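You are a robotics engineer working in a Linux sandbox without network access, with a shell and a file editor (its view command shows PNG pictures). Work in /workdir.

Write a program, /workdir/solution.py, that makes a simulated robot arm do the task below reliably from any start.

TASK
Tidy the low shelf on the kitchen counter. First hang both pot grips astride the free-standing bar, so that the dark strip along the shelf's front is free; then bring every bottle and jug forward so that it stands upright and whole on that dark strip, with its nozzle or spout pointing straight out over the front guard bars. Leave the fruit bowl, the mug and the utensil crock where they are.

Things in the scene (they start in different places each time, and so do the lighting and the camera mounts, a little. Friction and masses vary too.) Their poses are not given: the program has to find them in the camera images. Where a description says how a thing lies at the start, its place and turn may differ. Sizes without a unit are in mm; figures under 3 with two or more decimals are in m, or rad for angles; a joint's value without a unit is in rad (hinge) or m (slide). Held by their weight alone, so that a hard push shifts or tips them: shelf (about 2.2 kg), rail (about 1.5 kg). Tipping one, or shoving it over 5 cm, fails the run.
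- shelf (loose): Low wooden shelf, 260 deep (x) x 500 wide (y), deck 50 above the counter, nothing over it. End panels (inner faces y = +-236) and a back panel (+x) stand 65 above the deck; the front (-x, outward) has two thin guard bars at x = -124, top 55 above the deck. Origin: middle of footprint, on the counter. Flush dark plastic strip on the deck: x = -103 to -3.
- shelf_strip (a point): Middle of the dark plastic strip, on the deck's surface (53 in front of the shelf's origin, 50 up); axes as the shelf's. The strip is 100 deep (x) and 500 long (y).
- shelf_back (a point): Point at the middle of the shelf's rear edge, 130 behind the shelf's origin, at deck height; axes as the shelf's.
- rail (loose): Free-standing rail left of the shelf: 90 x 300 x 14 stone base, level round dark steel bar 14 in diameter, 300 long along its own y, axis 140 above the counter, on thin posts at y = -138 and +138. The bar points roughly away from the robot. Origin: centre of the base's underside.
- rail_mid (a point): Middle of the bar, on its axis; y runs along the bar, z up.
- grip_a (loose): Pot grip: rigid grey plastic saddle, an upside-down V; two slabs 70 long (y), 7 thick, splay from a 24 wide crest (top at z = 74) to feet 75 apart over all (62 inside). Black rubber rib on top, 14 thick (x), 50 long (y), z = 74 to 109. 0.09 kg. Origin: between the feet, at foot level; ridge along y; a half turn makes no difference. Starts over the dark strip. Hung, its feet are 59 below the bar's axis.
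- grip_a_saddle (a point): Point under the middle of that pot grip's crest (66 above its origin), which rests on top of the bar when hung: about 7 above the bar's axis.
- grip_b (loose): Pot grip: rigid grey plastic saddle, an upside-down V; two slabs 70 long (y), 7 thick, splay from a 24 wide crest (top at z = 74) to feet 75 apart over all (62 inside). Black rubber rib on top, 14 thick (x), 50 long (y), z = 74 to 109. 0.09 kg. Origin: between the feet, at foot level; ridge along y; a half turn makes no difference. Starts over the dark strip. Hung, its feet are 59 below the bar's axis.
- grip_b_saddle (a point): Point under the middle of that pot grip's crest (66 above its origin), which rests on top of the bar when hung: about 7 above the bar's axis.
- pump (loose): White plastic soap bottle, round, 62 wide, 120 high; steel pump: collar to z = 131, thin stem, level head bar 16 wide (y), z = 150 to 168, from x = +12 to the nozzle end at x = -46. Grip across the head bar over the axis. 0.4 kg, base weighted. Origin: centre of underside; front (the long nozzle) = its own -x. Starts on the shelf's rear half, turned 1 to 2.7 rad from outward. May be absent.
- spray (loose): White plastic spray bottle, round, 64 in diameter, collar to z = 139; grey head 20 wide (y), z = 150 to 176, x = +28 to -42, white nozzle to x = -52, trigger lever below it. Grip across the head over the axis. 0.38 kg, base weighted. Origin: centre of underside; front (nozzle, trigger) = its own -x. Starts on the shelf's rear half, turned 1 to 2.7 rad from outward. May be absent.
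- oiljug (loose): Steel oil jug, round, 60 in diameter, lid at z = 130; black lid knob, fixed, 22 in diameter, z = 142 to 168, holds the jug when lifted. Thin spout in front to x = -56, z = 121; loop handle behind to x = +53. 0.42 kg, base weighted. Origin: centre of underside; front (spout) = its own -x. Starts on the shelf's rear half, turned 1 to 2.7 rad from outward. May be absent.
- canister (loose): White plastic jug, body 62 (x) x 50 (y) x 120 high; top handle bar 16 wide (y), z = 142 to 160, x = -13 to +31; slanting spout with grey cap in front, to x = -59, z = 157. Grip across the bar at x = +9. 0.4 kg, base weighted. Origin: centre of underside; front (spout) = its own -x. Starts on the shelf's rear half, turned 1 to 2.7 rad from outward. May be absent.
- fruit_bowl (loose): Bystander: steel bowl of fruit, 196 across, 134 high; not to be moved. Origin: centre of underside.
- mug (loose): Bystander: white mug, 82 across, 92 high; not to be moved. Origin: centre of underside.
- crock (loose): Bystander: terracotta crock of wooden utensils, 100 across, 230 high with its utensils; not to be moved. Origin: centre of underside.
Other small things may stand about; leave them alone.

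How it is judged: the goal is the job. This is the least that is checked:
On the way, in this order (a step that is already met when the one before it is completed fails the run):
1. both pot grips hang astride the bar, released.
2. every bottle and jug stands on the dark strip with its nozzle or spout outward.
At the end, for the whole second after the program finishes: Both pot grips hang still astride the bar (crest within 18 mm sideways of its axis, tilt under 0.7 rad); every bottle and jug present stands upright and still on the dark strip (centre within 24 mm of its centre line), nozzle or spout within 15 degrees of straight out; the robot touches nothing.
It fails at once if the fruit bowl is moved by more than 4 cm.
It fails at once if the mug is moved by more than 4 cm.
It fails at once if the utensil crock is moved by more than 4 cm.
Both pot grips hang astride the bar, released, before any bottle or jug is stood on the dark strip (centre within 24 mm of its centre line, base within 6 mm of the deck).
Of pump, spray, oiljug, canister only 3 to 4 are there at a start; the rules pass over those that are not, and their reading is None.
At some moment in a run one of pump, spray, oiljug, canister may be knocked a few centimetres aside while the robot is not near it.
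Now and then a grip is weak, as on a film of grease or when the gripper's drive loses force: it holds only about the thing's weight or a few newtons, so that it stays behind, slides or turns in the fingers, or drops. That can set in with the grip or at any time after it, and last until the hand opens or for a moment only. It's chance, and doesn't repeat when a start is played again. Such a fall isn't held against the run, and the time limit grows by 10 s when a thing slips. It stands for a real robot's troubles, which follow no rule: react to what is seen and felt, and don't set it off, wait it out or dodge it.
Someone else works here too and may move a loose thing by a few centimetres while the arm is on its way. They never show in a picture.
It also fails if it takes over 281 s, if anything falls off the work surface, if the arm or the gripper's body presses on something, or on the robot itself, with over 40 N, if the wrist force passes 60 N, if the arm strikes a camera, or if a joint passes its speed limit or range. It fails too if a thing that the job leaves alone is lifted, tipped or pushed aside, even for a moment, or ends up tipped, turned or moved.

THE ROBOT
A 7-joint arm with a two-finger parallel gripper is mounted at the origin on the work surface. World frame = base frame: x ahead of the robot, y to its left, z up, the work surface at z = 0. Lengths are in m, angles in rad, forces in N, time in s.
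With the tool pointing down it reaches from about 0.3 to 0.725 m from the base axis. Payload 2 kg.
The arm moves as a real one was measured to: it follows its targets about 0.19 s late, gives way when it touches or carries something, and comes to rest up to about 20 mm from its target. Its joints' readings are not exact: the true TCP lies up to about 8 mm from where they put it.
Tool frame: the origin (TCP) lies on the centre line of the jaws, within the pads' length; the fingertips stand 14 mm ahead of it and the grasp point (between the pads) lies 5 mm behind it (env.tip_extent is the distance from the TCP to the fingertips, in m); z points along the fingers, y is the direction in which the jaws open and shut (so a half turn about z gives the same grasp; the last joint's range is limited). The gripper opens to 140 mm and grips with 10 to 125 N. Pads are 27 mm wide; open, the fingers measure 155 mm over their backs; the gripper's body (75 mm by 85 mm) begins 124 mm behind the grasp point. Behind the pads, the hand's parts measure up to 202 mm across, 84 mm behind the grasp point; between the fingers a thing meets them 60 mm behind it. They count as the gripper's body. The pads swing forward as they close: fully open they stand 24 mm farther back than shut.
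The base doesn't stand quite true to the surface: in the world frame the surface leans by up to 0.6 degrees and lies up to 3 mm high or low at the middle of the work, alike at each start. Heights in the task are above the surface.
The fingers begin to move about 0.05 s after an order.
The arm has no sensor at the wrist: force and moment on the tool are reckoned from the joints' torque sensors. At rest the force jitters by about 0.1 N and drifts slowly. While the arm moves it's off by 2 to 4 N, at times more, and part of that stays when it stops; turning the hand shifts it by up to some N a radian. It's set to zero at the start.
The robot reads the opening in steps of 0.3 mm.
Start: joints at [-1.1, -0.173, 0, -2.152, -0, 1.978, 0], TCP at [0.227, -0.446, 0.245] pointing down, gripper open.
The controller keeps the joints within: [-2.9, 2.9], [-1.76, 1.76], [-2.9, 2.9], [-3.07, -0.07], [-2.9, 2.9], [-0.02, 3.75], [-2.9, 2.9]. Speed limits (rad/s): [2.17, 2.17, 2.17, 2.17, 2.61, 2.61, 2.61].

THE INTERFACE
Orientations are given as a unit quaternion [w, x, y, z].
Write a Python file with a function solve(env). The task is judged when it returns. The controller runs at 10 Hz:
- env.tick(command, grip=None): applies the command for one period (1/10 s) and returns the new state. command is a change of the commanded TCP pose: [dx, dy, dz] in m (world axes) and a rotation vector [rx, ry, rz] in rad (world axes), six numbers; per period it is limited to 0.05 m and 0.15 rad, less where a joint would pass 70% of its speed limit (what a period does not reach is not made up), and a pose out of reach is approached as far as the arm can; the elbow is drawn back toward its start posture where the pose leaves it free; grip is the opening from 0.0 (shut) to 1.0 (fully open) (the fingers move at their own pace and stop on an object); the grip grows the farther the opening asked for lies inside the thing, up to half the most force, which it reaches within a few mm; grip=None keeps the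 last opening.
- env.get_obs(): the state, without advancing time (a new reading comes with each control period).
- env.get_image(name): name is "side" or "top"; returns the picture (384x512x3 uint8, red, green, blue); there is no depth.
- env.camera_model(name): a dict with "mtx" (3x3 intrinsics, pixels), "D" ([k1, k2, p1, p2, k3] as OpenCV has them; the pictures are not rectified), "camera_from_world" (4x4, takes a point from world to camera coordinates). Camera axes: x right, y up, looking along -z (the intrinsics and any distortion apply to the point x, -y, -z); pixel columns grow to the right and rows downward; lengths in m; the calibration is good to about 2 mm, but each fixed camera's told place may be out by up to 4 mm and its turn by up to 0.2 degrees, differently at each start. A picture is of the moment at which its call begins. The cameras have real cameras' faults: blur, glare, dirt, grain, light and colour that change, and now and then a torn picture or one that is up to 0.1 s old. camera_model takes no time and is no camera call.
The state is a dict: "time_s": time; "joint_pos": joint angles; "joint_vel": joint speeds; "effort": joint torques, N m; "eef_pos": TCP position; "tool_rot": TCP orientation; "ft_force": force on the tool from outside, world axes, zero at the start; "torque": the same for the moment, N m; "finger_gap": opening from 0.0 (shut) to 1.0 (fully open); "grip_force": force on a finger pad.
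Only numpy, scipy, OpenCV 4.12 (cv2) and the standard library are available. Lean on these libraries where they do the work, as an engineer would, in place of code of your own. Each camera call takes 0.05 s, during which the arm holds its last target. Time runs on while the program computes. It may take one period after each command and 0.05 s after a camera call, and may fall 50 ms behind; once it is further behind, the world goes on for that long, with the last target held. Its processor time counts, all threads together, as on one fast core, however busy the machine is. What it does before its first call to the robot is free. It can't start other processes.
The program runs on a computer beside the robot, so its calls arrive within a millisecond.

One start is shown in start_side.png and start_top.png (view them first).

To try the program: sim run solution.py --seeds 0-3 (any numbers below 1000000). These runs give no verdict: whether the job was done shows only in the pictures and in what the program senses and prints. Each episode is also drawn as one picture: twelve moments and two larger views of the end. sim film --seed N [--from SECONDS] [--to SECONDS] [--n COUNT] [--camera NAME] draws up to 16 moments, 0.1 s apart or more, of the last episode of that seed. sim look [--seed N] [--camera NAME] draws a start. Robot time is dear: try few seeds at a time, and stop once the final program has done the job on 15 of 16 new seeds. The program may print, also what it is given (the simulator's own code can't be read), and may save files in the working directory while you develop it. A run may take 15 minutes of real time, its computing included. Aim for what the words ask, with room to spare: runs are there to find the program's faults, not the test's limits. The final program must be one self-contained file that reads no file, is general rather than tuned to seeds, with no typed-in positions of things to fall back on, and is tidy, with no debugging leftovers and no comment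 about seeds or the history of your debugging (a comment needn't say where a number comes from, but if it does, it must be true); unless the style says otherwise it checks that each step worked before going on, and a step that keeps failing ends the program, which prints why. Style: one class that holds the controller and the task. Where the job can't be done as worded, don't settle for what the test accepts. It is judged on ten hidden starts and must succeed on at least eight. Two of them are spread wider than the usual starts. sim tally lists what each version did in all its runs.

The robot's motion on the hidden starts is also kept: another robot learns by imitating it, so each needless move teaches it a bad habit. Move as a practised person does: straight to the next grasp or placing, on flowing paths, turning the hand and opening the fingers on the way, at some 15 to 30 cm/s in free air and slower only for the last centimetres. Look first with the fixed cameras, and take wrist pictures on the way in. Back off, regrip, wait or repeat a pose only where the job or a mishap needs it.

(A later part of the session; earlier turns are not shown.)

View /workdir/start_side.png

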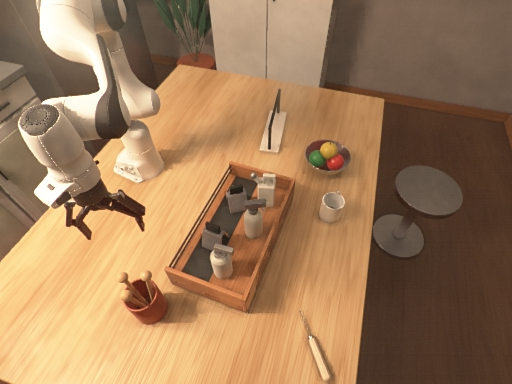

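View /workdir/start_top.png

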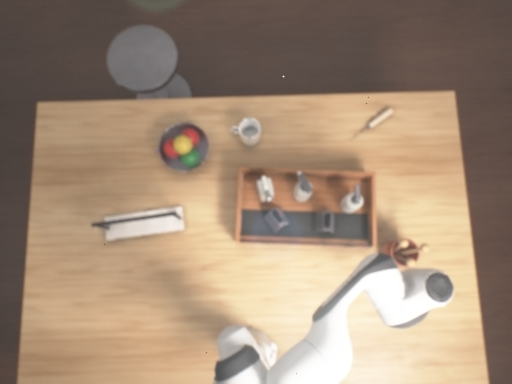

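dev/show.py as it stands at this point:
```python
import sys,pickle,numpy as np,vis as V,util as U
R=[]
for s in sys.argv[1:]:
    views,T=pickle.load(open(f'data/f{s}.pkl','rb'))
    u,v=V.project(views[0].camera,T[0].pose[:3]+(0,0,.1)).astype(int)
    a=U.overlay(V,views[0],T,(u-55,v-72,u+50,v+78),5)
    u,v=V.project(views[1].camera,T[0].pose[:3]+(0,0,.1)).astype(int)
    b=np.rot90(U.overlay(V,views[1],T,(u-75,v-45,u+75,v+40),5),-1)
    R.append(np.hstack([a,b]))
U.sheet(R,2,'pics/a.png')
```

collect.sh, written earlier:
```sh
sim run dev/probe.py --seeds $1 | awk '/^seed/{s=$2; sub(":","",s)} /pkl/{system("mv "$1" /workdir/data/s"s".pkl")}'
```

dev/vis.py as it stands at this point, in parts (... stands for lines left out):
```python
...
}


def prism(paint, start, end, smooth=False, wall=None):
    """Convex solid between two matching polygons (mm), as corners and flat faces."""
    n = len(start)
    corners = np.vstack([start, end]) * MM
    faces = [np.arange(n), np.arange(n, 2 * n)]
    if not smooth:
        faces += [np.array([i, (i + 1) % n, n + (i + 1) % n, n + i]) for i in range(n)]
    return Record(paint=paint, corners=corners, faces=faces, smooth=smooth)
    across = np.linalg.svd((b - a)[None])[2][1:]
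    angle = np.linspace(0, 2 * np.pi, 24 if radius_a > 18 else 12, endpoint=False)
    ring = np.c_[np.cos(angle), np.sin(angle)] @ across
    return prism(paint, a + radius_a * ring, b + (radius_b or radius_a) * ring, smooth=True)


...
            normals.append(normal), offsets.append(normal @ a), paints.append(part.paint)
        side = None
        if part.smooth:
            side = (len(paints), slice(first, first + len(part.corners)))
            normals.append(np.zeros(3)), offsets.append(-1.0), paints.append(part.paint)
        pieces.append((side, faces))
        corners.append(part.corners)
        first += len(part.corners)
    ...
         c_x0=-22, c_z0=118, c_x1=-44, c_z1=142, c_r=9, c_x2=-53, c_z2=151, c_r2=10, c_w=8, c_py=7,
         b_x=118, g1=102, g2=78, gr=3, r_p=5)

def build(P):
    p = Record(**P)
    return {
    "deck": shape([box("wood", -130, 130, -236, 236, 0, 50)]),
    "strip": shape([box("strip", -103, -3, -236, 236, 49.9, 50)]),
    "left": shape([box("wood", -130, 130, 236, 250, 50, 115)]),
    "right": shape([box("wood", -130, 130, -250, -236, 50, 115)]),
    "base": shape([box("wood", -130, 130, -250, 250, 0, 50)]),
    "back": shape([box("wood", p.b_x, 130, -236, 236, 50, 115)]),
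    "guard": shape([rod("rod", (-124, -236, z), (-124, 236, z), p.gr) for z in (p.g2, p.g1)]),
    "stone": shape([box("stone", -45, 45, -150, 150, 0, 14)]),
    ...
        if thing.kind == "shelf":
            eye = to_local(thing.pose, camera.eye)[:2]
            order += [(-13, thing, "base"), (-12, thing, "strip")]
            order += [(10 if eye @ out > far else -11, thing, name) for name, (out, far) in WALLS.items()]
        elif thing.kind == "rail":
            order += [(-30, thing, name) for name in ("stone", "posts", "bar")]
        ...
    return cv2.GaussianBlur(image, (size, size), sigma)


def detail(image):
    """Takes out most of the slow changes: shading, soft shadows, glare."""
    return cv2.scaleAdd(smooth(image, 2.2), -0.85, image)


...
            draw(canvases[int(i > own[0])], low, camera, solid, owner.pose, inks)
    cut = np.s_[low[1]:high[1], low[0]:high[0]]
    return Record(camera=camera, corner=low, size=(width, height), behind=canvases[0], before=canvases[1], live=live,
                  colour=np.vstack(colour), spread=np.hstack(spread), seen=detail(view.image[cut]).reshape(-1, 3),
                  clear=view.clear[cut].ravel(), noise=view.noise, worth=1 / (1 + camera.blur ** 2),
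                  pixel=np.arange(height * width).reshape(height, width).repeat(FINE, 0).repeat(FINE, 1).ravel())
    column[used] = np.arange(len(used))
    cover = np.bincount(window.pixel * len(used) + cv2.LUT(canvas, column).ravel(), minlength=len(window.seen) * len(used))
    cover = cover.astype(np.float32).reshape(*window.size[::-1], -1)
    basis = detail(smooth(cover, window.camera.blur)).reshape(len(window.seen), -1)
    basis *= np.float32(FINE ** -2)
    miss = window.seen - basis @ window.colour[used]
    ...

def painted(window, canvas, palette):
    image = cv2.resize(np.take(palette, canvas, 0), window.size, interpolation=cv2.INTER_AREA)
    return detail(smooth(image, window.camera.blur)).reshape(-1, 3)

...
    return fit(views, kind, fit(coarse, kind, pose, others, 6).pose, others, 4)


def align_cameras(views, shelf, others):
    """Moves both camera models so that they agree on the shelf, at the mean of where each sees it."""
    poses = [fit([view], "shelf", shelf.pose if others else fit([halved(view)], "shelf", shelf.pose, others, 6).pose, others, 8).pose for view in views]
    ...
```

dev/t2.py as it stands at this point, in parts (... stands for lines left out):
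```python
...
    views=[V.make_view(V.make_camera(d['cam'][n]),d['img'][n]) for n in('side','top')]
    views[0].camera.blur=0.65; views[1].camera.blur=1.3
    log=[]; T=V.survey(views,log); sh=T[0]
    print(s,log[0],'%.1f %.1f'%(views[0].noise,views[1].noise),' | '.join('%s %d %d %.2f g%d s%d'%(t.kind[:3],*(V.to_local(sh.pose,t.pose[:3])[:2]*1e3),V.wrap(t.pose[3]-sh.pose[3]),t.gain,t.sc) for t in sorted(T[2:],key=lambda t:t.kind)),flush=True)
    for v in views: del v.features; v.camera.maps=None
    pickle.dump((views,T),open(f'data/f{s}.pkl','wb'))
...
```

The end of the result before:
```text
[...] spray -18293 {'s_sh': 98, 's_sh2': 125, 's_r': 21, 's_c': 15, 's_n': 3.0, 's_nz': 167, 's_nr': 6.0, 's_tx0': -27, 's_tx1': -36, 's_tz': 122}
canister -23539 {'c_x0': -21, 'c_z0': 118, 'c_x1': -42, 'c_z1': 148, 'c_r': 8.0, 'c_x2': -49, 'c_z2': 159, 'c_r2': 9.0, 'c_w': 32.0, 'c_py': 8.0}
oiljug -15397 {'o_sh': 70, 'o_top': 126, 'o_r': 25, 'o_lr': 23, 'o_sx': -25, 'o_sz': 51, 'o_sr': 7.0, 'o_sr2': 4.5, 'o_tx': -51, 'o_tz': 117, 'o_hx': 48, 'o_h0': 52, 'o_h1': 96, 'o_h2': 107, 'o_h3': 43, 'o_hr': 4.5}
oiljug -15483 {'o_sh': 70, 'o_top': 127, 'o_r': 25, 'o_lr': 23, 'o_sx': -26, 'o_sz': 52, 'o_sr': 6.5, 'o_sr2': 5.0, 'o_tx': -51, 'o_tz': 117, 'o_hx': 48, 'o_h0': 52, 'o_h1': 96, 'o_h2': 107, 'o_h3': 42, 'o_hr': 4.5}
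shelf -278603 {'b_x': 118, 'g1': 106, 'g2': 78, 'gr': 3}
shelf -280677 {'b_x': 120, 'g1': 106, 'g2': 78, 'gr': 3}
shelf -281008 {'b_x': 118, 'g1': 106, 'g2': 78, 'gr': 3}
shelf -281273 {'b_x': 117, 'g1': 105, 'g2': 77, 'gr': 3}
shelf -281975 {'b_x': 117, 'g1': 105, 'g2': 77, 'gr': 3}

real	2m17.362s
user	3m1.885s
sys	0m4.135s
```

```bash
cd /workdir; python3 dev/show.py 9 21 24 30; cp pics/a.png pics/b.png; python3 dev/show.py 25 32 14 31
```

View /workdir/pics/b.png

View /workdir/pics/a.png

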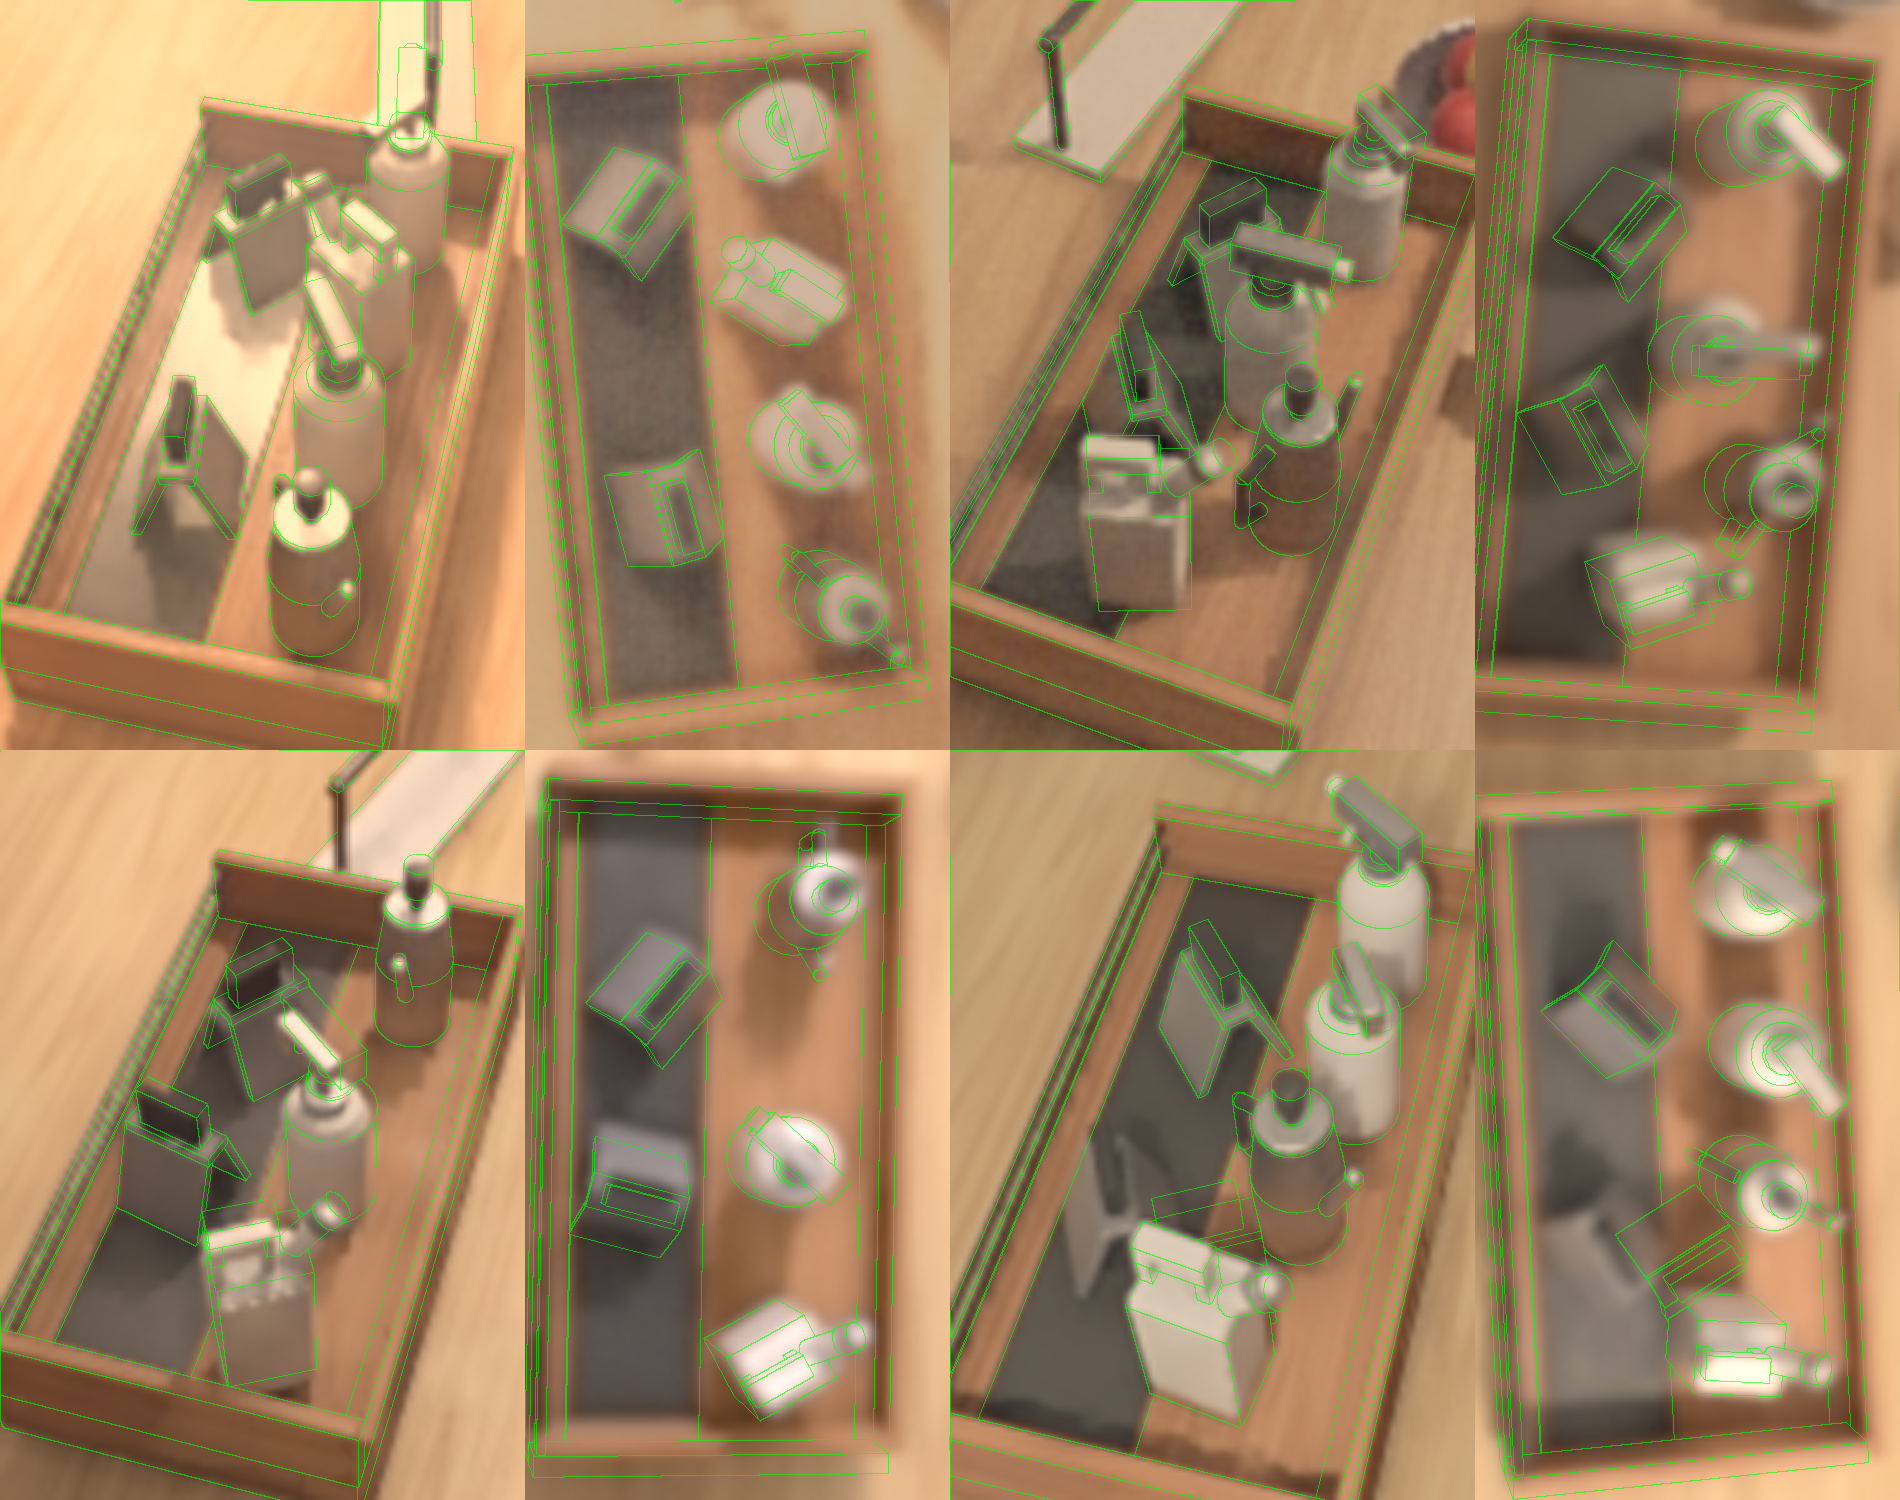

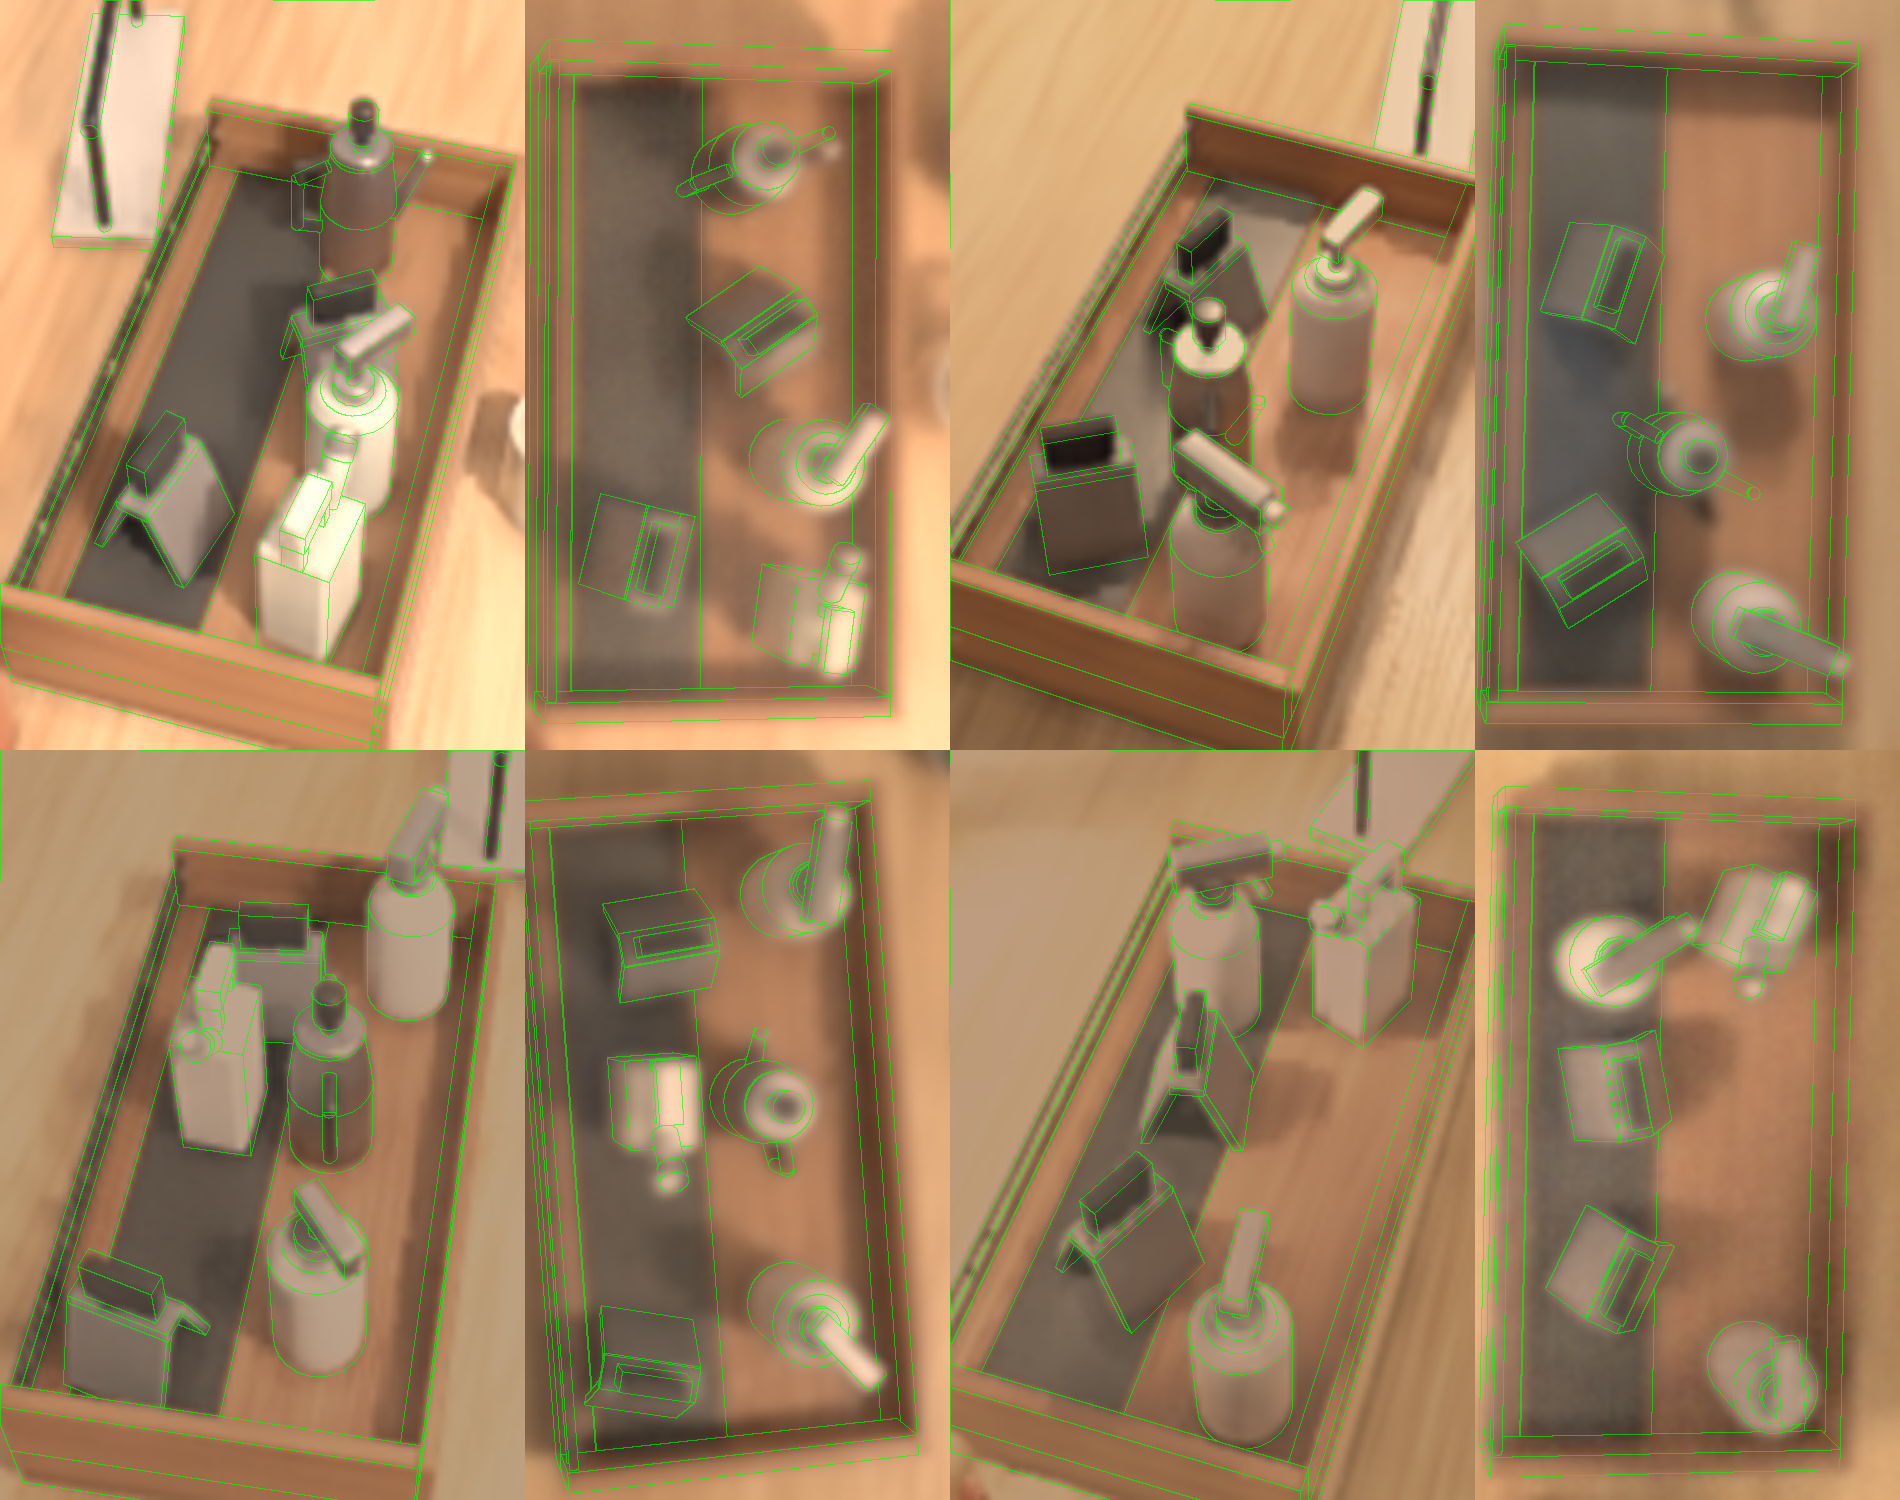

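```bash
cd /workdir; bash dev/collect.sh 40-71; python3 - <<'E'
s=open('dev/vis.py').read()
# thin rods: one patch
s=s.replace('''    faces = [np.arange(n), np.arange(n, 2 * n)]
    if not smooth:''','''    faces = [np.arange(n), np.arange(n, 2 * n)] if capped else []
    if not smooth:''').replace("smooth=False, wall=None","smooth=False, capped=True")
s=s.replace("* ring, smooth=True)","* ring, smooth=True, capped=radius_a > 10)")
s=s.replace('''            side = (len(paints), slice(first, first + len(part.corners)))
            normals.append(np.zeros(3)), offsets.append(-1.0), paints.append(part.paint)
''','''            if part.faces or not pieces or pieces[-1][1] or paints[-1] != part.paint:
                normals.append(np.zeros(3)), offsets.append(-1.0), paints.append(part.paint)
            side = (len(paints) - 1, slice(first, first + len(part.corners)))
''')
s=s.replace("def build(P):","""P.update({'p_sh': 107, 'p_r': 25, 'p_c': 16,'s_r': 21, 's_n': 6, 's_nz': 167, 's_nr': 6.0, 's_tx0': -27, 's_tx1': -36,
 'c_x0': -21, 'c_z0': 120, 'c_x1': -42, 'c_z1': 147, 'c_r': 8.0, 'c_x2': -50, 'c_z2': 158, 'c_r2': 9.0,'c_py':8,
 'o_top': 127, 'o_r': 24, 'o_lr': 23, 'o_sz': 52, 'o_sr': 6, 'o_sr2': 5.0, 'o_tx': -51, 'o_tz': 117, 'o_hx': 48, 'o_h0': 52, 'o_h1': 96, 'o_h2': 107, 'o_h3': 42,'g1':103})
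def build(P):""")
s=s.replace("236, 250, 50, 115","236, 250, 0, 115").replace("-250, -236, 50, 115","-250, -236, 0, 115").replace("p.b_x, 130, -236, 236, 50, 115","p.b_x, 130, -236, 236, 0, 115")
s=s.replace('box("wood", -130, 130, -250, 250, 0, 50)','box("wood", -130, p.b_x, -236, 236, 0, 50)').replace("else -11, thing","else -14, thing")
s=s.replace('''    return cv2.scaleAdd(smooth(image, 2.2), -0.85, image)''','''    return cv2.scaleAdd(smooth(image, DS + DB*blur), -DA, image)
DS,DB,DA=1.5,1.0,0.85''').replace("def detail(image)","def detail(image, blur)")
s=s.replace("detail(view.image[cut])","detail(view.image[cut], camera.blur)").replace("window.camera.blur)).reshape","window.camera.blur), window.camera.blur).reshape")
s=s.replace("PULL=1.0","PULL=3.0")
a=s.index('def align_cameras')
s=s[:a]+'''def shift_camera(camera, seen, agreed):
    """Moves a camera model so that what it saw at pose `seen` appears at pose `agreed`."""
    rotation = turn(seen[3] - agreed[3])
    offset = seen[:3] - rotation @ agreed[:3]
    camera.matrix = camera.matrix @ np.block([[rotation, offset[:, None]], [0, 0, 0, 1]])
    camera.eye = (camera.eye - offset) @ rotation


def without(things, thing):
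    return [t for t in things if t is not thing]


def align_on_shelf(views, shelf):
    seen = []
    for view in views:
        pose = fit([halved(view)], "shelf", shelf.pose, [], 6).pose
        seen.append(max((fit([view], "shelf", pose + (0, dy, 0, 0), [], 5) for dy in (-0.008, 0, 0.008)), key=lambda t: t.gain).pose)
    shelf.pose = np.mean(seen, 0)
    for view, pose in zip(views, seen):
        shift_camera(view.camera, pose, shelf.pose)


def align_on_items(views, things):
    seen = np.array([[fit([v], t.kind, t.pose, without(things, t), 5).pose for v in views] for t in things[2:]])
    apart = np.median(seen[:, 0] - seen[:, 1], 0) * (1, 1, 0, 0)
    for view, share in zip(views, (0.5, -0.5)):
        shift_camera(view.camera, share * apart, np.zeros(4))
    return apart[:2]*1e3


def locate(views, kind, near, radius, others, count=3):
    """Best fit of a thing, at any turn, within `radius` of a place."""
    yaws = np.arange(0, np.pi if kind == "grip" else 2 * np.pi, np.pi / 10)
    span = (-radius, radius)
    guesses = search(views, kind, "strip" if kind == "grip" else "wood", near, span, span, yaws, count)
    best = max((fit(views, kind, pose, others, 3) for pose in [near] + [p for _, p in guesses]), key=lambda t: t.gain)
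    return best


def sweep(views, kind, pose, others):
    """Fits a thing whose place is about known, trying every turn."""
    first = fit(views, kind, pose, others, 4)
    if kind == "grip":
        first.sc = 999
        return first
    windows = [make_window(view, first, others, 10) for view in views]
    poses = [first.pose + (0, 0, 0, a) for a in np.arange(0, 2 * np.pi, np.pi / (16 if kind == "oiljug" else 8))]
    cost = np.array([sum(compare(w, p).cost for w in windows) for p in poses])
    dips = [i for i in np.argsort(cost) if i and cost[i] <= min(cost[i - 1], cost[(i + 1) % len(cost)])]
    tries = [first] + [fit(views, kind, poses[i], others, 5) for i in dips[:2]]
    tries.sort(key=lambda t: -t.gain)
    tries[0].sc = min([tries[0].gain-t.gain for t in tries if abs(wrap(t.pose[3]-tries[0].pose[3]))>.3]+[999])
    return tries[0]

import time
from scipy.optimize import linear_sum_assignment
def survey(views, log):
    t=[time.process_time()]
    shelf = find_furniture(views, "shelf", (0.36, 0.72), (-0.48, 0.22), np.arange(-0.5, 0.51, 0.1), [])
    for view in views:
        balance(view, shelf)
    align_on_shelf(views, shelf)
    rail = find_furniture(views, "rail", (0.1, 0.75), (0.05, 0.7), np.arange(-0.9, 0.91, 0.12), [shelf])
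    t.append(time.process_time())
    deck = shelf.pose + (0, 0, DECK, 0)
    things = [shelf, rail]
    guesses = []
    for kind in BOTTLES:
        for sc, pose in search(views, kind, "wood", deck, (-0.09, 0.095), (-0.21, 0.21), np.arange(12) * np.pi / 6, 8, 0.19):
            guesses.append(fit(views, kind, pose, things, 1))
    for sc, pose in search(views, "grip", "strip", deck, (-0.1, 0.085), (-0.21, 0.21), np.arange(10) * np.pi / 10, 12, 0.19):
        guesses.append(fit(views, "grip", pose, things, 1))
    t.append(time.process_time())
    while guesses:
        guesses.sort(key=lambda g: g.gain)
        best = guesses.pop()
        thing = fit(views, best.kind, best.pose, things, 3)
        if guesses and thing.gain < min(guesses[-1].gain, best.gain - 1):
            guesses.append(thing)
            continue
        if thing.gain < 40:
            break
        things.append(thing)
        full = best.kind != "grip" or sum(t.kind == "grip" for t in things) == 2
        guesses = [g for g in guesses if math.dist(g.pose[:2], thing.pose[:2]) > 0.055 and not (full and g.kind == best.kind)]
    ap=align_on_items(views, things)
    shelf.pose = fit(views, "shelf", shelf.pose, things[1:], 5).pose
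    t.append(time.process_time())
    spots = [x for x in things if x.kind in BOTTLES]
    table = [[locate(views, kind, spot.pose, 0.012, without(things, spot), 2) for kind in BOTTLES] for spot in spots]
    G=np.array([[x.gain for x in row] for row in table])
    for i, j in zip(*linear_sum_assignment(G, maximize=True)):
        spots[i].kind, spots[i].pose = BOTTLES[j], table[i][j].pose
        spots[i].km = G[i,j]-np.delete(G[i],j).max()
    for thing in things[2:]:
        new = sweep(views, thing.kind, thing.pose, without(things, thing))
        thing.pose, thing.gain, thing.sc = new.pose, new.gain, new.sc
    t.append(time.process_time())
    log.append(np.r_[np.diff(t),ap].round(1))
    return things
'''
open('dev/vis.py','w').write(s)
s=open('dev/t2.py').read()
s=s.replace("blur=0.65","blur=0.7").replace("blur=1.3","blur=1.45").replace("g%d s%d'","g%d s%d k%d'").replace("t.gain,t.sc)","t.gain,t.sc,getattr(t,'km',0))")
open('dev/t2.py','w').write(s)
E
python3 dev/t2.py 0 72| sort -n | sed 's/ s999 k0//g'
```

```text
0 [ 0.9  1.1  0.5  1.6 -7.9  5.7] 12.2 12.0 can 63 -49 1.50 g542 s131 k206 | gri -48 -126 1.00 g238 | gri -67 39 0.74 g383 | oil 60 -165 1.72 g496 s45 k448 | pum 60 46 -0.74 g582 s187 k313 | spr 48 173 -1.09 g382 s84 k23
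1 [ 0.9  1.1  0.3  1.4 -3.  -1.3] 12.3 12.0 can 25 -171 2.03 g579 s83 k293 | gri -60 -25 0.05 g427 | gri -49 114 1.05 g311 | oil 47 178 -0.44 g319 s78 k373 | pum 63 -45 0.17 g308 s153 k234 | spr 61 48 -0.00 g424 s174 k206
2 [ 0.8  1.   0.3  1.5 -2.6  2. ] 12.2 12.4 can 32 -139 1.80 g812 s153 k281 | gri -39 -37 2.79 g259 | gri -31 111 2.59 g174 | oil 50 184 -0.30 g294 s50 k369 | pum 61 -46 -2.29 g555 s287 k420 | spr 48 46 -0.21 g535 s270 k208
3 [0.7 1.  0.4 1.5 0.4 9.1] 12.3 12.0 can 41 153 0.30 g326 s193 k175 | gri -33 -159 2.77 g440 | gri -51 90 2.43 g187 | oil 2 -44 -0.61 g391 s63 k373 | pum 72 -172 1.90 g310 s146 k266 | spr 68 41 -0.26 g472 s154 k178
4 [ 0.9  1.   0.3  1.1 -2.   2.2] 13.3 12.0 gri -24 112 0.28 g349 | gri -38 -105 0.86 g344 | oil 73 59 2.07 g211 s16 k263 | pum 61 180 -3.03 g396 s134 k204 | spr 64 -60 -2.01 g225 s114 k104
5 [ 0.8  1.   0.2  1.1 -1.   1. ] 12.2 12.0 gri -36 -109 0.66 g322 | gri -3 158 2.92 g246 | oil 69 -50 2.36 g446 s41 k177 | pum -19 56 -0.47 g502 s174 k171 | spr 58 -162 -0.80 g624 s189 k15
6 [ 0.7  1.   0.2  1.  -0.   0.1] 12.4 12.5 can 29 -136 -0.34 g514 s187 k276 | gri -59 120 0.14 g379 | gri -61 -14 1.38 g254 | oil 69 140 2.40 g428 s102 k322 | pum 40 21 1.50 g453 s127 k215
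7 [ 0.7  0.9  0.2  1.  -0.3 -1. ] 12.1 12.0 can 44 171 -0.42 g743 s200 k600 | gri -55 70 1.81 g287 | gri -47 -111 2.60 g229 | pum 60 -175 1.98 g541 s197 k224 | spr 58 -58 2.28 g432 s191 k101
8 [ 0.8  1.   0.2  1.4 -1.2  2.6] 12.2 12.5 can 51 71 -2.99 g674 s258 k207 | gri -59 -77 2.98 g492 | gri -48 98 2.44 g423 | oil 57 -81 -2.71 g456 s157 k320 | pum 55 162 2.00 g615 s246 k255 | spr 65 -167 -1.98 g776 s204 k86
9 [ 0.8  1.   0.2  1.4 -1.9  2.2] 12.1 12.2 can 44 60 -0.64 g248 s140 k144 | gri -45 -92 0.17 g525 | gri -51 129 2.45 g331 | oil 65 -169 2.25 g462 s51 k289 | pum 56 176 1.02 g408 s139 k242 | spr 55 -53 -1.03 g295 s115 k-55
10 [0.8 1.  0.3 1.4 0.  5.5] 12.1 12.0 can -19 18 -2.94 g354 s184 k161 | gri -39 -169 -0.04 g252 | gri -46 130 1.35 g80 | oil 68 -163 2.54 g449 s39 k387 | pum 56 169 0.30 g269 s88 k182 | spr 60 -40 1.25 g211 s133 k96
11 [ 0.8  1.   0.3  1.5 -0.2  6.4] 12.2 12.0 can 55 171 3.08 g576 s166 k260 | gri -37 115 1.22 g388 | gri -44 -106 1.41 g289 | oil 66 -164 1.91 g209 s78 k177 | pum 56 -42 0.90 g310 s141 k150 | spr 53 63 2.06 g349 s130 k104
12 [ 0.8  1.   0.3  1.  -2.5 -5. ] 12.1 12.0 can 69 172 -1.45 g756 s92 k304 | gri -36 67 -0.07 g443 | gri -15 -102 0.47 g355 | pum 69 68 -1.99 g818 s186 k177 | spr 71 -170 -1.30 g839 s123 k63
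13 [ 0.8  1.   0.2  1.  -0.   6.3] 12.1 12.2 can 46 170 2.03 g347 s156 k196 | gri -57 28 -0.07 g174 | gri -69 143 0.19 g111 | oil 53 -100 2.66 g633 s96 k473 | pum 66 14 1.29 g394 s193 k334
14 [ 0.7  1.   0.2  1.4 -1.1  2. ] 12.1 12.0 can -47 27 1.56 g853 s43 k149 | gri -66 -171 1.33 g289 | gri -29 141 1.66 g303 | oil 33 21 -1.44 g412 s29 k321 | pum 50 -136 2.24 g260 s194 k149 | spr 70 172 -1.78 g442 s69 k43
15 [ 0.8  1.   0.2  1.  -1.   2.3] 12.0 12.0 gri -55 -56 0.37 g244 | gri -61 96 -0.00 g129 | oil 7 -160 0.88 g750 s180 k575 | pum 63 8 -2.14 g459 s125 k172 | spr 44 159 0.14 g399 s189 k173
16 [ 0.8  1.   0.4  1.4 -0.9  2.5] 12.1 12.1 can 34 74 0.21 g878 s232 k179 | gri -65 133 0.29 g390 | gri -46 -10 2.34 g358 | oil -32 -159 0.80 g240 s46 k326 | pum 35 160 -1.54 g497 s114 k60 | spr 67 -78 -2.78 g699 s240 k183
17 [0.7 1.  0.2 1.4 1.2 0.4] 12.7 12.0 can 37 -87 -2.58 g525 s225 k208 | gri -24 31 1.99 g664 | gri -44 -174 2.52 g257 | oil 53 171 -2.19 g259 s54 k256 | pum 69 56 2.01 g474 s172 k281 | spr 71 -171 -2.60 g407 s225 k84
18 [ 0.7  1.   0.3  1.4 -0.5  1.5] 12.2 12.1 can 53 -59 -0.27 g409 s160 k264 | gri -60 -84 1.36 g312 | gri -53 140 2.20 g309 | oil 26 -156 1.97 g450 s51 k285 | pum 51 163 2.02 g373 s119 k149 | spr 50 38 0.57 g490 s199 k204
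19 [ 0.8  1.   0.2  1.  -2.8  0.1] 12.1 12.0 can 24 170 0.51 g638 s198 k254 | gri -50 100 2.33 g280 | gri -45 -95 0.33 g220 | oil 34 -174 0.92 g449 s72 k419 | pum 52 -42 0.58 g419 s97 k215
20 [0.8 0.9 0.2 1.4 0.9 0.3] 12.3 12.0 can 7 27 0.07 g757 s262 k298 | gri -51 -157 2.85 g345 | gri -52 129 2.70 g282 | oil 62 163 -2.34 g350 s107 k295 | pum -3 -71 -1.84 g701 s129 k153 | spr 58 -157 1.04 g669 s207 k153
21 [  0.7   1.    0.4   1.1  -3.4 -12.1] 12.7 12.0 gri -37 106 2.48 g188 | gri -9 -140 1.70 g90 | oil 76 -74 -2.06 g493 s105 k503 | pum 45 173 2.42 g294 s156 k101 | spr 25 19 -3.09 g276 s247 k118
22 [0.8 1.  0.3 1.4 0.8 3.4] 12.2 12.1 can 47 -161 -0.80 g623 s245 k330 | gri -33 55 0.11 g437 | gri -37 -88 1.60 g258 | oil 39 162 1.20 g420 s45 k345 | pum 70 45 -2.13 g597 s249 k241 | spr 59 -53 1.27 g527 s118 k102
23 [0.7 0.9 0.3 1.4 0.9 0.3] 12.2 12.0 can 46 166 0.34 g649 s194 k204 | gri -59 56 1.47 g404 | gri -36 -184 -0.03 g346 | oil 11 -49 1.90 g481 s81 k398 | pum 73 -170 1.58 g536 s266 k251 | spr 52 36 -1.45 g590 s119 k45
24 [ 0.8  0.9  0.2  1.   0.  -0.9] 12.1 12.1 can 44 -178 -2.57 g333 s247 k214 | gri -59 -54 1.34 g298 | gri -43 87 2.53 g220 | oil 63 158 1.56 g419 s45 k379 | pum 48 -36 -0.67 g484 s198 k380
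25 [ 0.7  0.9  0.2  1.  -1.6 -2.4] 12.1 12.1 can 66 -171 -1.74 g641 s144 k184 | gri -53 -126 2.94 g375 | gri 35 44 2.13 g241 | oil 18 164 -2.89 g566 s51 k474 | pum 66 -57 -2.16 g626 s218 k169
26 [ 0.8  1.   0.2  1.  -1.3  3.5] 12.1 12.0 can 65 -82 0.85 g419 s98 k180 | gri -38 61 2.91 g384 | gri -44 -155 2.69 g284 | pum 7 151 2.61 g534 s61 k117 | spr 69 44 -1.68 g533 s168 k102
27 [ 0.8  1.   0.2  1.4 -2.5  0.6] 12.5 12.1 can 67 -78 -0.13 g668 s285 k362 | gri -27 -145 2.85 g224 | gri -39 68 2.75 g182 | oil 58 43 1.84 g323 s35 k216 | pum 57 164 -2.32 g459 s94 k202 | spr 68 -165 -2.10 g348 s142 k74
28 [ 0.8  1.   0.3  1.4 -0.7  2.3] 12.2 12.1 can 39 -162 -0.04 g946 s207 k516 | gri -50 -90 0.38 g349 | gri -35 58 1.36 g274 | oil 67 55 1.07 g421 s105 k374 | pum -21 167 -2.98 g730 s129 k264 | spr 62 -53 0.47 g851 s244 k208
29 [0.8 1.  0.3 1.  0.3 7.6] 12.1 12.0 can 46 -171 -2.44 g314 s233 k172 | gri -49 -114 2.02 g247 | gri -19 97 1.17 g143 | pum 64 -38 -1.56 g272 s141 k194 | spr 75 166 -2.37 g403 s107 k83
30 [ 0.8  1.   0.3  1.5 -0.7 -1.2] 12.1 12.1 can 28 -153 3.01 g982 s215 k543 | gri -34 90 0.72 g466 | gri -53 -76 0.46 g301 | oil 56 -40 2.61 g385 s80 k321 | pum 71 58 2.12 g333 s86 k99 | spr 64 173 -0.64 g494 s169 k113
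31 [ 0.8  1.   0.3  1.  -1.2  4.5] 12.1 12.3 can 54 159 1.17 g273 s60 k103 | gri -37 33 0.17 g418 | gri -38 -106 2.65 g243 | pum 69 -179 -1.46 g296 s82 k133 | spr -52 128 -2.57 g605 s133 k122
32 [0.8 0.9 0.2 1.  0.7 3.6] 12.2 12.1 gri -56 -137 2.14 g258 | gri -46 71 2.83 g226 | oil 5 -54 -1.21 g567 s29 k366 | pum 64 47 -1.82 g419 s190 k217 | spr 58 -176 2.77 g202 s130 k37
33 [ 0.7  0.9  0.2  1.  -1.2 -0.1] 12.1 12.0 can 43 69 -1.27 g332 s58 k103 | gri -59 72 0.47 g205 | gri -46 -78 0.97 g153 | oil 21 -163 1.46 g513 s73 k440 | pum 66 -57 1.04 g266 s158 k226
34 [ 0.8  1.   0.3  1.4 -0.4 -1.8] 12.1 12.1 can 43 159 -1.65 g545 s86 k156 | gri -35 -127 2.53 g317 | gri -49 42 0.37 g268 | oil 37 -46 2.64 g506 s69 k431 | pum 68 59 2.25 g606 s144 k202 | spr 67 -169 -1.67 g757 s147 k75
35 [ 0.7  1.   0.2  1.4 -1.2 -3.4] 12.2 12.0 can 21 184 -3.13 g343 s151 k153 | gri -39 -124 -0.03 g422 | gri -59 79 1.36 g369 | oil 72 -163 1.17 g339 s124 k350 | pum 67 -46 -0.35 g138 s48 k100 | spr 43 79 -1.11 g214 s80 k51
36 [0.8 1.  0.3 1.3 1.2 4.8] 12.3 12.1 can 63 59 -0.27 g812 s178 k527 | gri -68 154 1.43 g352 | gri -41 -134 1.00 g316 | oil 33 -55 1.81 g548 s70 k416 | pum 68 -170 1.66 g594 s210 k208 | spr 63 183 2.48 g605 s243 k133
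37 [ 0.7  0.9  0.2  1.  -1.5  3.6] 12.2 12.0 gri -18 -110 1.86 g363 | gri -55 145 1.58 g150 | oil 66 -58 1.53 g423 s58 k208 | pum 39 154 1.98 g477 s97 k169 | spr 1 35 -0.10 g403 s97 k103
38 [ 0.8  1.   0.3  1.4 -0.9  2.5] 12.1 12.0 can 60 173 0.09 g703 s239 k262 | gri -45 123 0.35 g251 | gri -41 -121 1.13 g130 | oil -36 3 1.99 g299 s23 k360 | pum 42 -169 2.49 g517 s175 k211 | spr 66 8 -2.67 g519 s247 k135
39 [ 0.8  1.   0.3  1.1 -3.6  0.7] 12.1 12.0 can 61 -175 0.17 g521 s172 k297 | gri -54 -137 2.42 g338 | gri -43 152 1.40 g310 | oil 32 -70 1.15 g610 s189 k543 | pum 52 68 -2.57 g483 s152 k272
40 [ 0.8  1.   0.2  1.  -1.6  3. ] 12.3 12.0 can 26 -114 1.47 g233 s77 k-11 | gri -67 -128 0.02 g321 | gri -57 145 2.51 g211 | pum -4 23 -0.35 g553 s172 k363 | spr 50 174 0.01 g507 s230 k95
41 [ 0.8  0.9  0.2  1.1 -0.6  2.7] 12.1 12.0 gri -49 -140 2.12 g368 | gri -40 54 1.66 g320 | oil 30 156 0.08 g454 s89 k452 | pum 60 43 2.75 g630 s260 k298 | spr 48 -70 -2.06 g350 s140 k94
42 [ 0.7  0.9  0.2  1.4 -2.2  1.9] 14.8 12.1 can 30 -152 2.16 g702 s15 k198 | gri -66 146 0.37 g401 | gri -46 -43 2.46 g416 | oil 40 151 3.01 g378 s76 k356 | pum 68 -62 -2.89 g742 s156 k307 | spr 52 42 2.79 g629 s269 k214
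43 [ 0.8  1.   0.2  1.4 -1.2 -0.9] 12.2 12.0 can 56 -37 1.66 g515 s131 k224 | gri -49 78 2.85 g317 | gri -41 -34 0.05 g229 | oil -21 -152 0.43 g746 s163 k586 | pum 48 66 -1.13 g390 s135 k238 | spr 57 165 -0.89 g307 s143 k39
44 [0.8 1.  0.3 1.  2.  0.7] 12.1 12.0 can 17 -53 2.48 g349 s52 k173 | gri -49 55 -0.07 g299 | gri -46 -145 -0.07 g120 | pum -26 146 0.52 g548 s260 k372 | spr 52 56 0.31 g278 s179 k132
45 [ 0.7  0.9  0.2  1.1 -3.1 -2.4] 12.2 12.0 can 69 -171 0.40 g360 s122 k214 | gri -69 -113 -0.03 g232 | gri -1 159 2.95 g267 | pum 66 -81 0.58 g301 s140 k214 | spr 65 34 -0.49 g310 s136 k96
46 [ 0.8  1.   0.2  1.  -0.6  3.9] 12.1 12.7 can 39 166 1.81 g476 s76 k220 | gri -60 110 0.12 g395 | gri -54 -49 2.91 g312 | pum 47 29 -1.98 g434 s99 k188 | spr 15 -152 -2.72 g664 s201 k194
47 [0.7 1.  0.3 1.4 0.  1.7] 12.3 12.3 can 66 -42 -2.34 g449 s310 k304 | gri -44 -49 0.61 g501 | gri -58 160 2.46 g229 | oil 48 -173 -2.69 g527 s142 k454 | pum 56 169 1.10 g511 s166 k255 | spr 0 58 0.46 g696 s268 k226
48 [ 0.8  0.9  0.2  1.  -2.6  7.9] 12.1 12.0 can 36 171 -0.64 g476 s126 k279 | gri -58 83 0.51 g288 | gri -31 -32 1.51 g305 | pum 57 -131 -1.21 g506 s205 k279 | spr 60 54 -0.49 g363 s166 k154
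49 [ 0.7  1.   0.3  1.4 -0.6  4.8] 12.2 12.1 can 61 -57 -1.14 g622 s114 k232 | gri -58 -137 2.93 g350 | gri -57 127 2.76 g213 | oil 70 -161 -2.37 g564 s190 k427 | pum 72 74 2.21 g538 s185 k245 | spr 39 177 -1.28 g582 s140 k49
50 [ 0.8  0.9  0.2  1.1 -0.3 -6. ] 12.5 12.3 can 47 48 0.73 g627 s247 k313 | gri -50 -24 -0.03 g359 | gri 30 176 -0.02 g234 | pum 44 -148 -0.32 g501 s130 k237 | spr 67 -57 -1.05 g328 s158 k-8
51 [ 0.7  0.9  0.2  1.  -0.   4.6] 12.2 12.0 can 33 -153 1.38 g246 s97 k74 | gri -67 -116 -0.12 g292 | gri -17 154 2.76 g341 | pum 65 94 1.75 g385 s168 k230 | spr -37 53 -0.54 g383 s132 k120
52 [0.8 1.  0.3 1.1 5.8 0.3] 12.2 12.0 can 7 -10 3.11 g1161 s208 k496 | gri -31 -149 1.48 g636 | gri -70 114 -0.10 g427 | oil 43 166 -0.60 g325 s53 k379 | pum 53 63 3.12 g496 s200 k253
53 [ 0.8  0.9  0.2  1.3 -3.1  2.8] 12.1 12.0 can -4 -30 -1.34 g1309 s110 k393 | gri -49 -144 2.56 g603 | gri -65 169 0.01 g451 | oil 38 173 -2.00 g497 s64 k451 | pum 68 -157 0.47 g514 s173 k169 | spr 72 29 1.15 g577 s173 k65
54 [ 0.7  0.9  0.2  1.4 -1.3  1.7] 12.2 12.1 can 5 -52 -0.54 g704 s118 k321 | gri -36 96 2.03 g376 | gri -50 -133 2.73 g291 | oil 57 174 0.39 g432 s127 k287 | pum 65 -127 -2.29 g690 s184 k308 | spr 74 83 1.57 g508 s96 k71
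55 [ 0.8  0.9  0.2  1.3 -0.9  1.5] 13.0 12.0 can 59 78 -0.32 g332 s199 k225 | gri -49 -42 0.71 g254 | gri -58 116 1.33 g214 | oil 64 -56 1.61 g318 s31 k275 | pum 68 170 2.00 g422 s135 k188 | spr 55 -172 -1.88 g433 s184 k82
56 [ 0.7  1.   0.3  1.1 -1.4  5. ] 12.4 12.0 can 41 61 2.56 g305 s199 k242 | gri -52 -48 2.40 g231 | gri -51 109 0.76 g174 | oil 63 157 -2.78 g359 s99 k396 | pum -38 -171 0.57 g773 s351 k528
57 [ 0.7  0.9  0.2  1.3 -0.7  0.1] 12.2 12.1 can 53 172 2.64 g575 s240 k378 | gri -56 126 0.02 g362 | gri -51 -29 0.75 g305 | oil 43 48 -3.13 g400 s77 k328 | pum 49 -144 2.59 g576 s182 k381 | spr 70 -43 2.92 g611 s219 k124
58 [ 0.8  0.9  0.3  1.4 -0.5  5.5] 12.3 12.0 can 68 167 -1.24 g500 s119 k201 | gri -36 50 0.25 g257 | gri -60 -129 0.38 g175 | oil 71 52 1.35 g320 s79 k277 | pum 58 -68 1.46 g401 s185 k209 | spr 65 -172 -3.01 g391 s220 k101
59 [ 0.8  1.   0.2  1.4 -0.4  0.1] 12.4 12.0 can 43 168 3.10 g634 s244 k417 | gri -41 -31 2.75 g279 | gri -66 133 -0.05 g195 | oil 8 -162 2.98 g569 s64 k378 | pum 63 57 -2.92 g405 s162 k157 | spr 73 -46 0.12 g571 s195 k127
60 [ 0.8  1.   0.2  1.4 -0.6  1.9] 12.1 12.1 can 61 36 -0.01 g828 s367 k356 | gri -60 138 1.32 g608 | gri -40 -68 2.97 g364 | oil 68 168 1.17 g397 s42 k353 | pum 68 -54 1.05 g548 s235 k257 | spr 40 -170 -3.03 g548 s246 k135
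61 [ 0.7  0.9  0.2  1.  -2.6  1.2] 12.1 12.3 can 52 45 -0.56 g420 s155 k380 | gri -48 -171 0.47 g405 | gri -42 101 2.89 g273 | pum 70 139 1.71 g496 s140 k196 | spr 35 -75 1.61 g388 s84 k97
62 [ 0.8  1.   0.2  1.4 -0.4 -0.3] 12.4 12.0 can 48 50 -0.18 g396 s190 k274 | gri -59 -55 1.07 g441 | gri -27 175 3.03 g423 | oil 72 165 2.08 g335 s57 k262 | pum 54 -39 2.18 g291 s121 k104 | spr 44 -176 2.85 g496 s239 k183
63 [0.7 0.9 0.2 1.1 2.6 5.1] 14.8 12.0 can 56 180 0.20 g533 s275 k242 | gri -53 91 2.47 g535 | gri -11 -59 1.62 g439 | oil 66 -147 0.91 g349 s74 k292 | spr 64 87 -0.13 g444 s213 k136
64 [ 0.8  0.9  0.2  1.  -0.9  2.2] 12.2 12.0 can 77 -173 -1.48 g360 s94 k111 | gri -63 -26 2.83 g296 | gri -35 156 2.04 g268 | oil 67 56 -1.51 g354 s17 k328 | spr 38 -49 -1.52 g411 s151 k138
65 [ 0.8  0.9  0.2  1.  -1.6 -4.7] 12.1 13.1 can 75 18 -1.50 g914 s106 k327 | gri -46 116 0.06 g527 | gri -8 -75 1.41 g424 | oil -42 -174 0.66 g572 s93 k464 | spr 59 165 -2.54 g730 s180 k127
66 [0.8 1.  0.2 1.1 0.  1.5] 12.1 12.2 can 10 -23 -2.06 g728 s282 k434 | gri 7 82 2.22 g298 | gri -43 -131 1.54 g253 | pum 50 -151 -1.26 g580 s165 k335 | spr 67 166 -0.54 g535 s95 k15
67 [ 0.8  1.   0.2  1.1 -0.   0.1] 12.2 12.6 can 55 158 -3.07 g504 s236 k207 | gri -39 75 2.94 g571 | gri 23 -152 1.46 g545 | oil 47 -57 0.87 g691 s158 k424 | spr 58 54 0.87 g352 s80 k16
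68 [ 0.8  1.   0.2  1.  -0.2  0.4] 12.9 12.1 can 69 175 1.21 g355 s105 k181 | gri -55 -97 2.21 g268 | gri -37 120 2.73 g215 | pum 70 -174 1.60 g340 s139 k95 | spr 45 41 -0.76 g514 s125 k123
69 [ 0.8  1.   0.2  1.4 -0.1  2.6] 12.1 13.3 can 32 -177 0.08 g1126 s344 k360 | gri -52 -38 1.82 g597 | gri -29 131 0.15 g387 | oil 46 45 -0.01 g577 s186 k480 | pum 60 -64 0.69 g866 s189 k274 | spr 67 145 -0.30 g680 s148 k141
70 [ 0.7  1.   0.2  1.4 -0.9  2.4] 12.1 12.0 can 47 165 1.11 g673 s115 k328 | gri -29 11 0.09 g358 | gri -59 -158 0.01 g284 | oil 71 54 1.14 g385 s74 k310 | pum 40 -158 1.61 g406 s113 k162 | spr 59 -67 1.76 g336 s98 k79
71 [0.8 1.  0.2 1.  0.  4.1] 12.1 12.0 can 53 -161 -0.96 g462 s41 k209 | gri -48 -83 -0.06 g325 | gri -34 112 1.80 g252 | oil 60 140 -1.45 g342 s57 k178 | pum 53 0 0.07 g361 s136 k288
```

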